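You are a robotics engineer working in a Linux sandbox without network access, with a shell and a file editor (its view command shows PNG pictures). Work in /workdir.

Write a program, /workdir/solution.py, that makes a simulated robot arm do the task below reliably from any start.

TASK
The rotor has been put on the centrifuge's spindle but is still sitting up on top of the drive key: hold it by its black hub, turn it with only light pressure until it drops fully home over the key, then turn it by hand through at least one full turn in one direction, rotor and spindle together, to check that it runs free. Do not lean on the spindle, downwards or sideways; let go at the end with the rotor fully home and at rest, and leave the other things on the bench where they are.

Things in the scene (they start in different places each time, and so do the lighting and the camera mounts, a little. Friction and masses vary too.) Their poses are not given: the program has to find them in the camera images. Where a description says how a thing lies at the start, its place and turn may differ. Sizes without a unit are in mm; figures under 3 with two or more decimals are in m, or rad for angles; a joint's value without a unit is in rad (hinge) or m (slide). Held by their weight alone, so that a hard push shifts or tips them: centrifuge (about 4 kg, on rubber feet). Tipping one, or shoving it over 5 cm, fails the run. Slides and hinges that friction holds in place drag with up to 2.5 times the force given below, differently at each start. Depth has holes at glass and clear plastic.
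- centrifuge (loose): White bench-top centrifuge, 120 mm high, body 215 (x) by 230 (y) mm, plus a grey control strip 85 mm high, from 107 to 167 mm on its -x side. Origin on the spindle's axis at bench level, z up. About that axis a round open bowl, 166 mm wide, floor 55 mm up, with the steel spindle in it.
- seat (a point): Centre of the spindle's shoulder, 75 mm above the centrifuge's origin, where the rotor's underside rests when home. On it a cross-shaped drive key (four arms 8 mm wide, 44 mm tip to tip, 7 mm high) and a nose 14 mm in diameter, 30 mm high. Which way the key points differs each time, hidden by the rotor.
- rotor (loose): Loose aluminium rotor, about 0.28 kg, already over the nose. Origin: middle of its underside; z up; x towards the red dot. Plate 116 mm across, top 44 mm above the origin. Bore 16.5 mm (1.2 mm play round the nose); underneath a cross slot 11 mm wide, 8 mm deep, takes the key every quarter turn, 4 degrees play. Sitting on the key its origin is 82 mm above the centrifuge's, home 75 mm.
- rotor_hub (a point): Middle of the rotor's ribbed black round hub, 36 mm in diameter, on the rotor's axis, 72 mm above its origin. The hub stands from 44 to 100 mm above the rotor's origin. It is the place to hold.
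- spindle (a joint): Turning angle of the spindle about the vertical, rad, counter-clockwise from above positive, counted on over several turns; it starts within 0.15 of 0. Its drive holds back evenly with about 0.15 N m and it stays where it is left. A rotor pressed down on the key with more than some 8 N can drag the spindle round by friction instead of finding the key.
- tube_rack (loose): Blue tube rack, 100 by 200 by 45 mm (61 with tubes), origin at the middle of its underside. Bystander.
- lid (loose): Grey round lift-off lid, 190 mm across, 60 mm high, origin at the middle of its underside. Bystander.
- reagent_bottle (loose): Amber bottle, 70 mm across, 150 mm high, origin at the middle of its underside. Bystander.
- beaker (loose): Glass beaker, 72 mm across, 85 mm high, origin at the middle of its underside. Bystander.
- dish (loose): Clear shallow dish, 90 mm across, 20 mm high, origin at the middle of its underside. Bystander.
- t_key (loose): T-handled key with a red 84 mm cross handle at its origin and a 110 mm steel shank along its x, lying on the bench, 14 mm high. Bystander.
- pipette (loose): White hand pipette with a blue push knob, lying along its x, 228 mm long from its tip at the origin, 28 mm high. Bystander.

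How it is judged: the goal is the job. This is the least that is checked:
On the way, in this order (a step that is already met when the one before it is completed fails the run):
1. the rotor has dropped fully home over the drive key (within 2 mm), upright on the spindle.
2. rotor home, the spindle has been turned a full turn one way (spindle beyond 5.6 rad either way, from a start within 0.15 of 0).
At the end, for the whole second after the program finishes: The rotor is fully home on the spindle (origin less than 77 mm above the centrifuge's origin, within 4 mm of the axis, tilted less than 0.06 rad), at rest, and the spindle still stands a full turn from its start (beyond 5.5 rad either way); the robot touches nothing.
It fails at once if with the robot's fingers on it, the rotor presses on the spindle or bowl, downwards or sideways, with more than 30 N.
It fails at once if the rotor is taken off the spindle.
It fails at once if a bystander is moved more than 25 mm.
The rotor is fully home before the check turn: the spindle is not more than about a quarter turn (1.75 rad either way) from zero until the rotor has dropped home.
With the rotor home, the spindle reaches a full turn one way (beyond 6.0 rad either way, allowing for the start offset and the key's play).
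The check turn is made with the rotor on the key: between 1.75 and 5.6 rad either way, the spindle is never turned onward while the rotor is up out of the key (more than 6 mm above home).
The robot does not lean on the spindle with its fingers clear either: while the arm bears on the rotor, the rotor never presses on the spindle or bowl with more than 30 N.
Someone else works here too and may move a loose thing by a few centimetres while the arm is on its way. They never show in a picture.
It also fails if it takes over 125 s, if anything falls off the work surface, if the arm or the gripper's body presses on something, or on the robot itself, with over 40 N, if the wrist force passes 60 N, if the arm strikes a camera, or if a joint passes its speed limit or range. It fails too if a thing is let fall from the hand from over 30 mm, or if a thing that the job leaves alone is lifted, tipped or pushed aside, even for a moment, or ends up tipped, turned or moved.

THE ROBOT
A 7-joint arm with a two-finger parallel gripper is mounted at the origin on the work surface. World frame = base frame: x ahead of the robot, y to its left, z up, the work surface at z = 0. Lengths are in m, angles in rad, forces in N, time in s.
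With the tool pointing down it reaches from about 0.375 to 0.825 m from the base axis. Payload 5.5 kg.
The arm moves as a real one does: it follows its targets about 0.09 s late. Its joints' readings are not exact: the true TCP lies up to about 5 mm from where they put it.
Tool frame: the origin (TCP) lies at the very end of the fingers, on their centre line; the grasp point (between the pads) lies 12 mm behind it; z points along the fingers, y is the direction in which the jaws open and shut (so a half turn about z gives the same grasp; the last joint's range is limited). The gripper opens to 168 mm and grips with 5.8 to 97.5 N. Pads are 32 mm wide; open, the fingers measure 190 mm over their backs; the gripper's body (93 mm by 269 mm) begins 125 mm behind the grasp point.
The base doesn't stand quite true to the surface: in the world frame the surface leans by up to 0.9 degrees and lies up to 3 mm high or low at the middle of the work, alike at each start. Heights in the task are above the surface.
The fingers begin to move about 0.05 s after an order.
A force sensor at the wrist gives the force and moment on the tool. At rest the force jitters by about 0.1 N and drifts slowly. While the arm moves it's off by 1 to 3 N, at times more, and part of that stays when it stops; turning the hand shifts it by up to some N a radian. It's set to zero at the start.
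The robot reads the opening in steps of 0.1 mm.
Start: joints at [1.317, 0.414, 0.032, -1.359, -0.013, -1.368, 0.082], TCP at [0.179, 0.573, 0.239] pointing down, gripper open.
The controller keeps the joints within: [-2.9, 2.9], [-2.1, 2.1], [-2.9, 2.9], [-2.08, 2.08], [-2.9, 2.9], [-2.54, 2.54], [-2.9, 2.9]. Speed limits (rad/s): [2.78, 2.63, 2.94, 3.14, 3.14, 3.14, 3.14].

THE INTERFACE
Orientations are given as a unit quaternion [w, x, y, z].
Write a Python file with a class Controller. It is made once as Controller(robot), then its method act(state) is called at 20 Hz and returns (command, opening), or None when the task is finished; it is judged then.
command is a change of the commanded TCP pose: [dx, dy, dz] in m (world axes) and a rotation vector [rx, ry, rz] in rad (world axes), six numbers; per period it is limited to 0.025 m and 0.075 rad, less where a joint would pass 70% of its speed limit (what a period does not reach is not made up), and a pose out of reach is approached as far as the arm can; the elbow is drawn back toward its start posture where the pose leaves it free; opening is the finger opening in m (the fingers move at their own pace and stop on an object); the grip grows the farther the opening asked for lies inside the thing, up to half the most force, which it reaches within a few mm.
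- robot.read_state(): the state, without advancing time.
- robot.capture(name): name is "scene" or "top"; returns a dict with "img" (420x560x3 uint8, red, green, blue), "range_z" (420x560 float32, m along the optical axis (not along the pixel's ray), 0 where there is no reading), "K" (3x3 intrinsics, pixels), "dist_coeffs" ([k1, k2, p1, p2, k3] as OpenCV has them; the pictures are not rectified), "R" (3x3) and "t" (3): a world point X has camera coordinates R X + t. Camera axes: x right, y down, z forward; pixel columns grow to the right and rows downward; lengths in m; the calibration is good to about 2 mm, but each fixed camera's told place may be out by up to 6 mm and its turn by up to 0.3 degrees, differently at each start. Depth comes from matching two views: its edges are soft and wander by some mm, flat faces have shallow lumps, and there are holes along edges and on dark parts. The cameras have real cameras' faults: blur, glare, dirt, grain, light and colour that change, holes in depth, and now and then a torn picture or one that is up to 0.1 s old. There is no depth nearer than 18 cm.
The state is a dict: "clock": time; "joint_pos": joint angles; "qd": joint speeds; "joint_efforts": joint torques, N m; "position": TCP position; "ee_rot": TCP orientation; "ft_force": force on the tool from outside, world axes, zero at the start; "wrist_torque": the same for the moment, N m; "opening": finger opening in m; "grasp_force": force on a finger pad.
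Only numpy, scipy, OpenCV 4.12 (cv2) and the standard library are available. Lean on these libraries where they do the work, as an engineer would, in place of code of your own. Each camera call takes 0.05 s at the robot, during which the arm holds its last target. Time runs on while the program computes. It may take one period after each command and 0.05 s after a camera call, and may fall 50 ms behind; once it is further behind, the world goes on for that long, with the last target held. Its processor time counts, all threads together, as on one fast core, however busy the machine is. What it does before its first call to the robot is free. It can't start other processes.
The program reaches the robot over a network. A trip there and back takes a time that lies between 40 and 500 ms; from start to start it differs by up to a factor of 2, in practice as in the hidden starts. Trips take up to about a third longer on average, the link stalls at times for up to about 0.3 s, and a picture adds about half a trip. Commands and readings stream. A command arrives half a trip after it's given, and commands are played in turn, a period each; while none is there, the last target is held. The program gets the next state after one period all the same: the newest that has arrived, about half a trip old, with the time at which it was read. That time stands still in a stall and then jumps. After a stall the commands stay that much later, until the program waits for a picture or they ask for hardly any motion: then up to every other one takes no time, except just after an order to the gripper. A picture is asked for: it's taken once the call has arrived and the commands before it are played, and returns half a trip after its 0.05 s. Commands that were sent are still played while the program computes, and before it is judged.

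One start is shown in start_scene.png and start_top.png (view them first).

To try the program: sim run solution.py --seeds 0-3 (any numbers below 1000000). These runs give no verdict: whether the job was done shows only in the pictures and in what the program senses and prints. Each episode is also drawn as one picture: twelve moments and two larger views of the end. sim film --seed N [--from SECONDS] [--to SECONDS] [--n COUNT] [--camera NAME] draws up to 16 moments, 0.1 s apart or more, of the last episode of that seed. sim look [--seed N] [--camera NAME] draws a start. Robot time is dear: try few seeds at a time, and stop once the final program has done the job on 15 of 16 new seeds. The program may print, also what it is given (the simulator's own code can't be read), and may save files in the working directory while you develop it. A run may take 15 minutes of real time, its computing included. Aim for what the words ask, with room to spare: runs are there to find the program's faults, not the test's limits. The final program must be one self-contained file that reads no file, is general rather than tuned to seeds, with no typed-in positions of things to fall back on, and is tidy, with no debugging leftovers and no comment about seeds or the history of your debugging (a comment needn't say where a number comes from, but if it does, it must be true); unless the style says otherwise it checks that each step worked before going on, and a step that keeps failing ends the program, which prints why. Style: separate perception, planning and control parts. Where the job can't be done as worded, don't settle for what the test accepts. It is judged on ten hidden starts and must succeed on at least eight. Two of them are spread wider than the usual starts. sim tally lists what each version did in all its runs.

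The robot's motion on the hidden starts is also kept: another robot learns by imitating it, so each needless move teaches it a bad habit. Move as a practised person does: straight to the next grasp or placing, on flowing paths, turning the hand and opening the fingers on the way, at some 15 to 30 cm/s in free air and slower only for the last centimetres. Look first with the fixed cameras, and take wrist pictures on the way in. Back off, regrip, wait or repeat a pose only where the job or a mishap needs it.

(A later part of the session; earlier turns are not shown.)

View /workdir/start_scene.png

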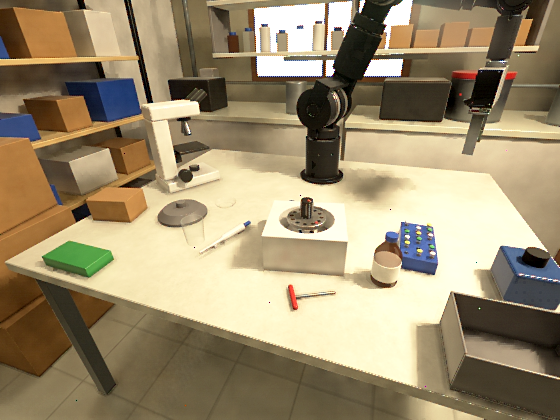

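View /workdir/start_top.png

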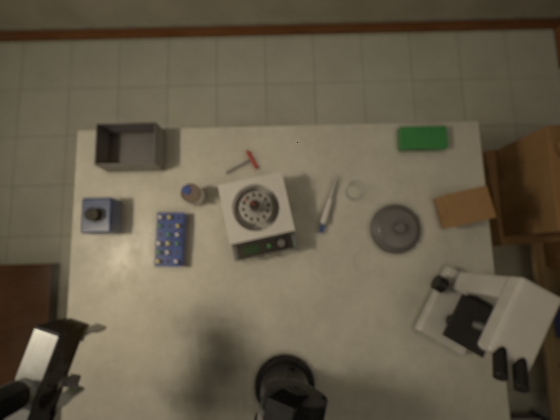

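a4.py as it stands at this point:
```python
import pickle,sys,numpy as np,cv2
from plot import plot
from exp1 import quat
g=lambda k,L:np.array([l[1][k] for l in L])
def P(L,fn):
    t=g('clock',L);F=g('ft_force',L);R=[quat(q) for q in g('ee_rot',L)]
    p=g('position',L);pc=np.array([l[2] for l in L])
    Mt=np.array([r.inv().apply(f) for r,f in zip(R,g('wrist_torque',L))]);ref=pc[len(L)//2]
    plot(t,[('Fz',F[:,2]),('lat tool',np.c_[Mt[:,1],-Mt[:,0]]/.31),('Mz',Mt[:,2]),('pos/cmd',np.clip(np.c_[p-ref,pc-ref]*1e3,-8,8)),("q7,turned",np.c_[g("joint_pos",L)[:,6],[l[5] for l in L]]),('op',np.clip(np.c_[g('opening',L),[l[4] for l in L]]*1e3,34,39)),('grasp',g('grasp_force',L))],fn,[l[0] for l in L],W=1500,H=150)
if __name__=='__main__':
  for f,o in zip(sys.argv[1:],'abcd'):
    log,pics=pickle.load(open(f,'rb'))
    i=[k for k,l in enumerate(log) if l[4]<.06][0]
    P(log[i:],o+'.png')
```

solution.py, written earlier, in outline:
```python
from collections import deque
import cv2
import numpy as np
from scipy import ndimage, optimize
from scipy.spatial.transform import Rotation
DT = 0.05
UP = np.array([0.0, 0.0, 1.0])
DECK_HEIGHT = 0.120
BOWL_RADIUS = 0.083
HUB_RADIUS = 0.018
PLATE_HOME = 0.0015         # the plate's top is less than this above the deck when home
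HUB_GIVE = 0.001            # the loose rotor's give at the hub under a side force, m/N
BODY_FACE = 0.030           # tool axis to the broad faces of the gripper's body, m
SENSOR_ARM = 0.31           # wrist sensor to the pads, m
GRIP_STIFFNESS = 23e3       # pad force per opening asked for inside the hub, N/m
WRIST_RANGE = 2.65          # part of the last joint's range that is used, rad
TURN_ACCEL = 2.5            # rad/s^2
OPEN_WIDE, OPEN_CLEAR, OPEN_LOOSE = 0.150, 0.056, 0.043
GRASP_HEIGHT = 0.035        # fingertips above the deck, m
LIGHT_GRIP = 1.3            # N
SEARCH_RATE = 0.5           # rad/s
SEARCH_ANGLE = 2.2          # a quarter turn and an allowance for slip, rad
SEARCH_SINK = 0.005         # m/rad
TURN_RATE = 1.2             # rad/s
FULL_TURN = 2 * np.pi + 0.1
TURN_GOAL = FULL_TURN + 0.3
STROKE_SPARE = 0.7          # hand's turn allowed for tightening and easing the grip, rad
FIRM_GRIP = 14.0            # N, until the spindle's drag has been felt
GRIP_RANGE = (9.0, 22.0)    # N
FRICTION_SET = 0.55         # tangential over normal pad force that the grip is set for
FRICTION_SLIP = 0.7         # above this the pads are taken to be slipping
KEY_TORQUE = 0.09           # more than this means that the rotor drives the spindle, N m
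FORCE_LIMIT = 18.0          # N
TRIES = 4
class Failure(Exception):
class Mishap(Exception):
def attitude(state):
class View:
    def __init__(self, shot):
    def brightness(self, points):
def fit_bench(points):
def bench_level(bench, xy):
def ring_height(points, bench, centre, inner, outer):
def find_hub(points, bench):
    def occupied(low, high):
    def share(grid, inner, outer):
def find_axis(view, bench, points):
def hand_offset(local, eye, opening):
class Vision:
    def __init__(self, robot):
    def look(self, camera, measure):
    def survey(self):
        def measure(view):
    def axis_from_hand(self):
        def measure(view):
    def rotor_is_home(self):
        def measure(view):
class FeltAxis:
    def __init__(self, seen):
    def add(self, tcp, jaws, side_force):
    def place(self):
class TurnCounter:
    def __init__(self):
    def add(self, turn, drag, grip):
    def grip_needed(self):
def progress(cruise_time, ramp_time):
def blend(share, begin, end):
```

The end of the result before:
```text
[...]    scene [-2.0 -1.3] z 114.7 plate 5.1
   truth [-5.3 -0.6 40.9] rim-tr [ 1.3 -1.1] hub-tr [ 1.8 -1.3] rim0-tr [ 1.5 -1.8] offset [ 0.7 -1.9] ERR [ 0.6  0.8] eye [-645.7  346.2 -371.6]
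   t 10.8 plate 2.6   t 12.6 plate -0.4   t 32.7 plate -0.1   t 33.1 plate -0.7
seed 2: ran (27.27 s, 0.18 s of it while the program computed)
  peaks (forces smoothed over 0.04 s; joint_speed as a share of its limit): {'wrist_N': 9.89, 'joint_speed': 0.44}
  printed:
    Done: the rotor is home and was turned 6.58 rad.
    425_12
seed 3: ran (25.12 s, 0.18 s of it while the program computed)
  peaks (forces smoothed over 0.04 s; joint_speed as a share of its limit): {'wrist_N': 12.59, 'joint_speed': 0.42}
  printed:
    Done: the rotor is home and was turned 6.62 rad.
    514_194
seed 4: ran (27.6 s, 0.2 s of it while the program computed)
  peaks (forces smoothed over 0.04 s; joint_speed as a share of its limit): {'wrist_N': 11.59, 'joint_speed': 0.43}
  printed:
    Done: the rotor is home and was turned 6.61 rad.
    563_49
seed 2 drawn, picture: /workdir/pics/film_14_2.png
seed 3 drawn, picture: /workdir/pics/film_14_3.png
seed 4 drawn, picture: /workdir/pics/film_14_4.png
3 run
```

```bash
cd /workdir; python3 a6.py data/r_*.pkl; python3 a4.py data/r_425_12.pkl data/r_514_194.pkl data/r_563_49.pkl
```

View /workdir/a.png

View /workdir/b.png

View /workdir/c.png

```text
data/r_425_12.pkl [(array([-0.6, -0.6]), 47), (array([ 0.0,  0.0]), 69)]
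   top [ 4.5  2.6] z 117.9 plate 7.3
   scene [-4.6  3.3] z 114.6 plate 3.5
   truth [-0.6 -3.1 37.7] rim-tr [ 5.5  0.9] hub-tr [ 8.2  1.2] rim0-tr [ 5.6  0.9] offset [ 4.1  1.3] ERR [ 1.4 -0.4] eye [-711.7  642.3 -397.9]
   t 12.7 plate -2.3   t 25.3 plate -2.8   t 25.8 plate -2.1
data/r_514_194.pkl [(array([ 2.1,  6.0]), 64), (array([ 0.0,  0.0]), 54)]
   top [ 1.2 -1.0] z 121.1 plate 6.9
   scene [-0.3  2.7] z 115.6 plate 6.9
   truth [ 1.5 -1.2 39.0] rim-tr [ 0.5  2.9] hub-tr [ 1.1  3.1] rim0-tr [ 0.7  2.7] offset [ 2.9 -0.1] ERR [-2.4  2.9] eye [-817.7  180.2 -397.6]
   t 10.7 plate 0.4   t 22.9 plate 1.4   t 23.6 plate 0.4
data/r_563_49.pkl [(array([ 3.7,  5.2]), 57), (array([ 0.0,  0.0]), 59)]
   top [-5.0  1.9] z 115.9 plate 6.2
   scene [ 1.3  3.3] z 126.2 plate 6.2
   truth [-1.8 -1.2 30.6] rim-tr [-0.4  4.0] hub-tr [ 2.5  2.7] rim0-tr [ 0.1  3.6] offset [-1.4  0.7] ERR [ 1.0  3.4] eye [-622.7  531.1 -398.3]
   t 12.8 plate -0.6   t 25.3 plate -0.6   t 26.0 plate 0.5
```

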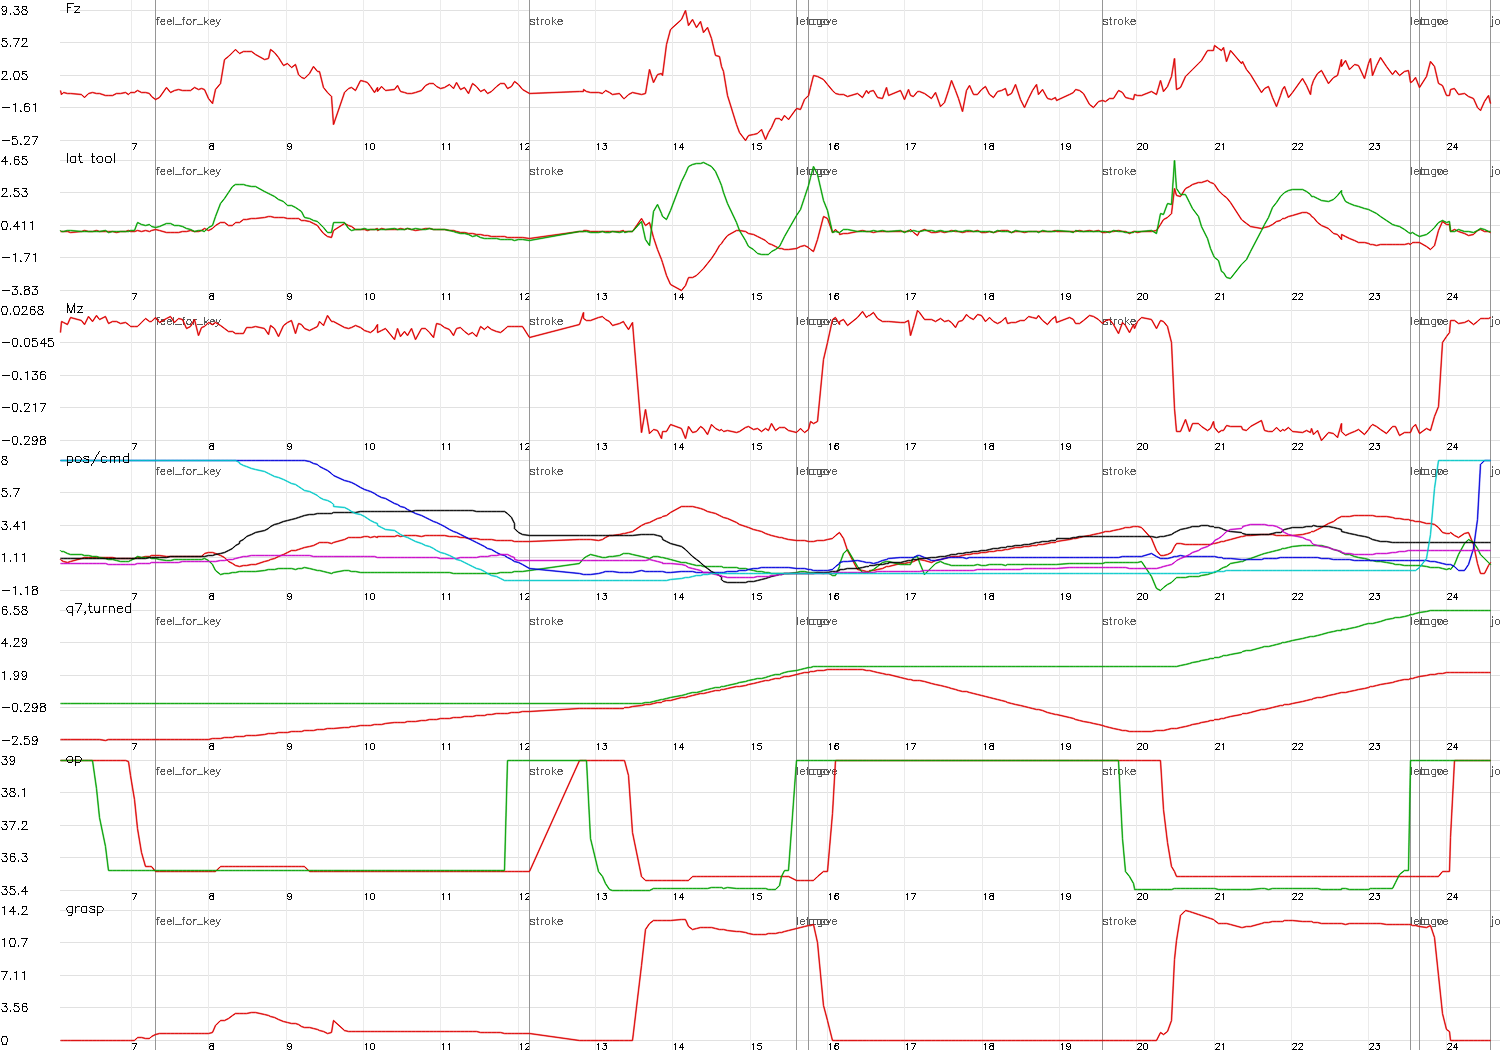

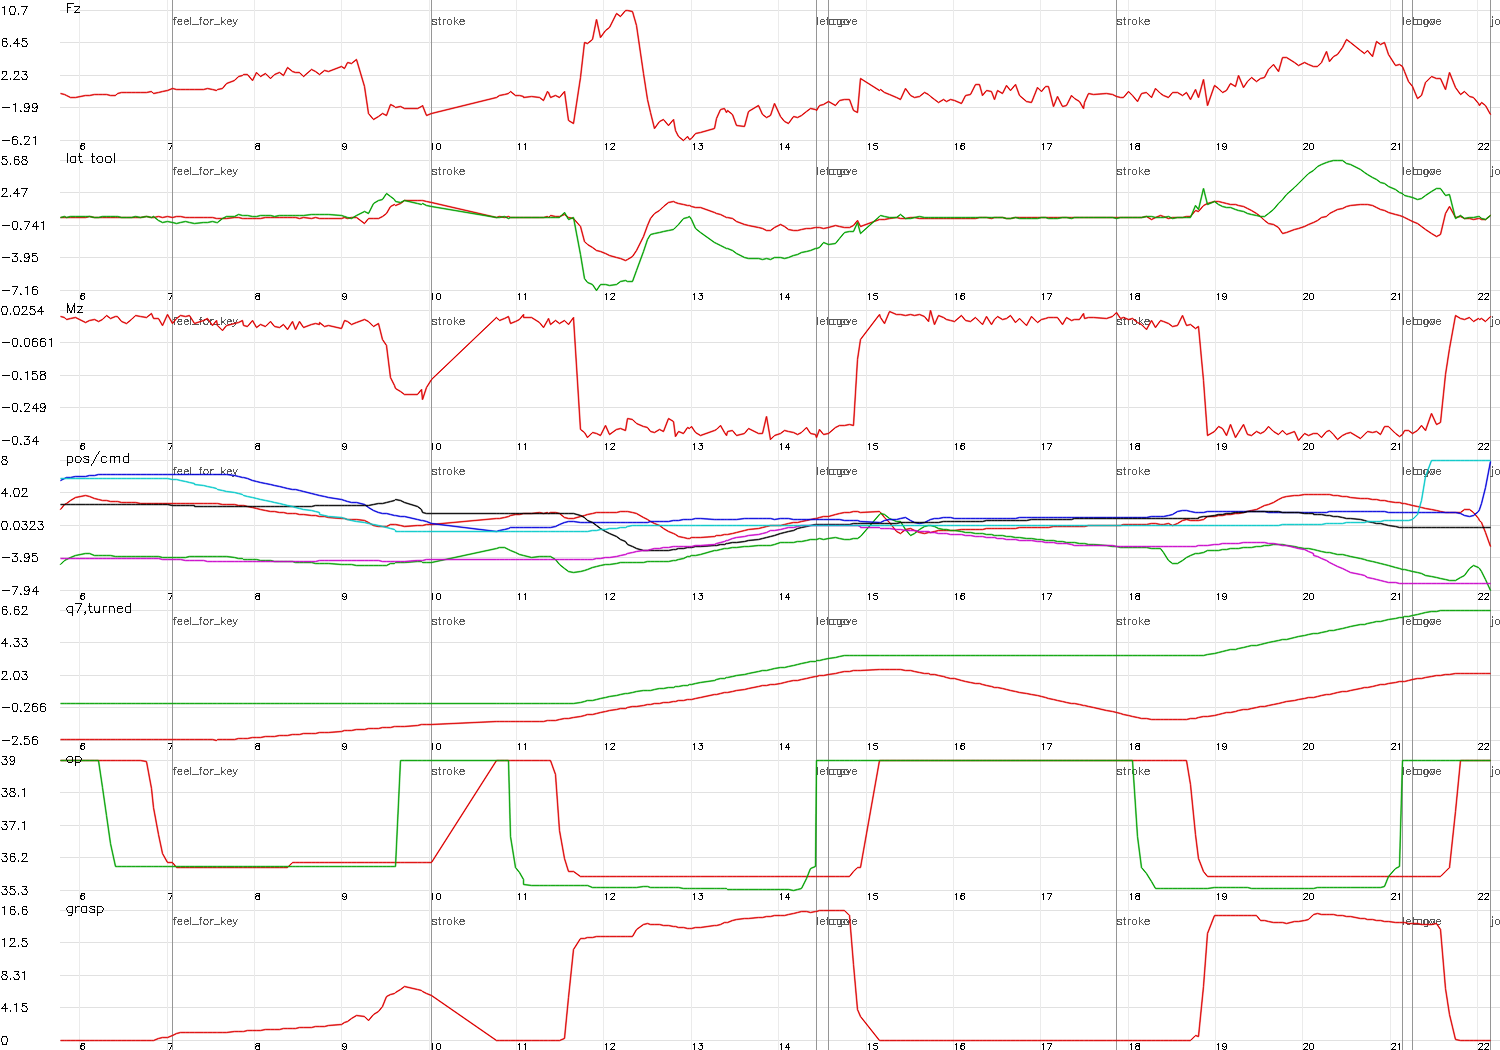

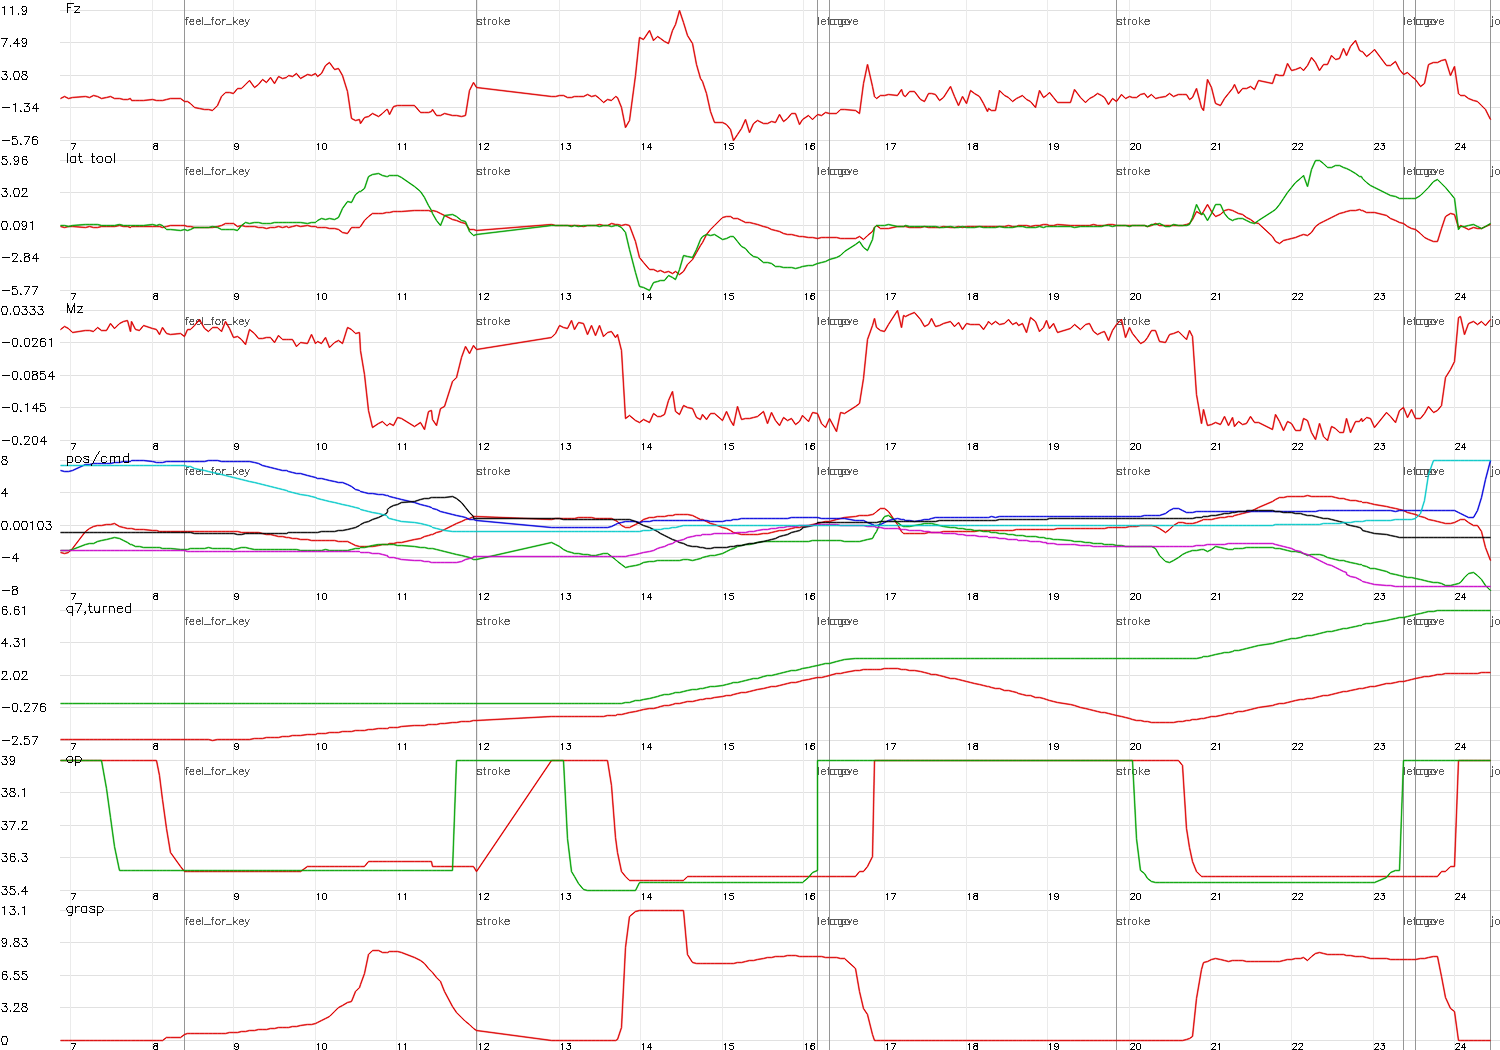

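```bash
cd /workdir; cat > a8.py <<'E'
import pickle,sys,numpy as np,cv2
from solution import *
np.set_printoptions(precision=2,suppress=True,linewidth=200)
ims=[]
for f in sys.argv[1:]:
    log,pics=pickle.load(open(f,'rb'))
    S=[l[1] for l in log if l[1]['grasp_force']>7 and l[5]>0]
    y=np.array([attitude(s).apply([0,1,0])[:2] for s in S]);p=np.array([s['position'][:2] for s in S])*1e3
    F=(np.array([np.cross(UP,s['wrist_torque'])[:2] for s in S])*y).sum(1)/SENSOR_ARM
    out=[]
    for A in(np.c_[y,-F],np.c_[y,-np.tanh(F/2)]):
        x=np.linalg.lstsq(A,(y*p).sum(1),rcond=None)[0];out.append((x,np.std(A@x-(y*p).sum(1)).round(2)))
    row=[];angs=[]
    for n,c,st in pics:
        if n!='scene':continue
        v=View(c)
        if not row: pl=fit_bench(v.points);a=find_axis(v,pl,v.points)
        elif st['opening']>.1:
            a2=find_axis(v,pl,v.points); a=a if a2 is None else a2
        g=np.dstack(np.meshgrid(np.linspace(-.07,.07,200),np.linspace(.07,-.07,200)))
        Q=np.dstack([g+a[:2],np.full((200,200),a[2]+(.006 if len(row)<2 else -.001))])
        im=[]
        for ch in(2,1,0): v.grey=c['img'][...,ch].astype(np.float32);im.append(v.brightness(Q))
        im=np.dstack(im);red=(im[...,2]-im[...,:2].mean(2))/(im.mean(2)+30);r=np.hypot(g[...,0],g[...,1]);red=cv2.GaussianBlur(red,(0,0),3)*((r>.04)&(r<.058))
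        i=np.unravel_index(red.argmax(),red.shape);angs.append(np.arctan2(g[i][1],g[i][0]));im=im.astype(np.uint8).copy();cv2.circle(im,(int(i[1]),int(i[0])),12,(0,255,0));row.append(im)
    print(f,out,'dot',np.array(angs),'extra %.2f counted %.2f'%((angs[2]-angs[-1])%(2*np.pi),log[-1][5]-2*np.pi))
    ims.append(np.hstack([row[1],row[2],row[-1]]))
while len(ims)%3: ims.append(ims[0]*0)
cv2.imwrite('c.png',np.vstack([np.hstack(ims[i:i+3]) for i in range(0,len(ims),3)]))
E
python3 a8.py data/r_*
```

View /workdir/c.png

```text
data/r_425_12.pkl [(array([427.67,  13.74,   0.13]), np.float64(0.41)), (array([427.67,  13.72,   0.45]), np.float64(0.4))] dot [ 0.92  0.92  0.02 -0.28 -0.28] extra 0.31 counted 0.29
data/r_514_194.pkl [(array([513.56, 194.76,   0.18]), np.float64(0.19)), (array([513.66, 194.76,   0.81]), np.float64(0.12))] dot [ 0.91  0.91  0.09 -0.26 -0.26] extra 0.36 counted 0.34
data/r_563_49.pkl [(array([565.5 ,  48.68,   0.22]), np.float64(0.23)), (array([565.62,  48.71,   0.93]), np.float64(0.18))] dot [-2.46 -2.46 -1.75  0.16  0.16] extra 4.37 counted 0.32
```

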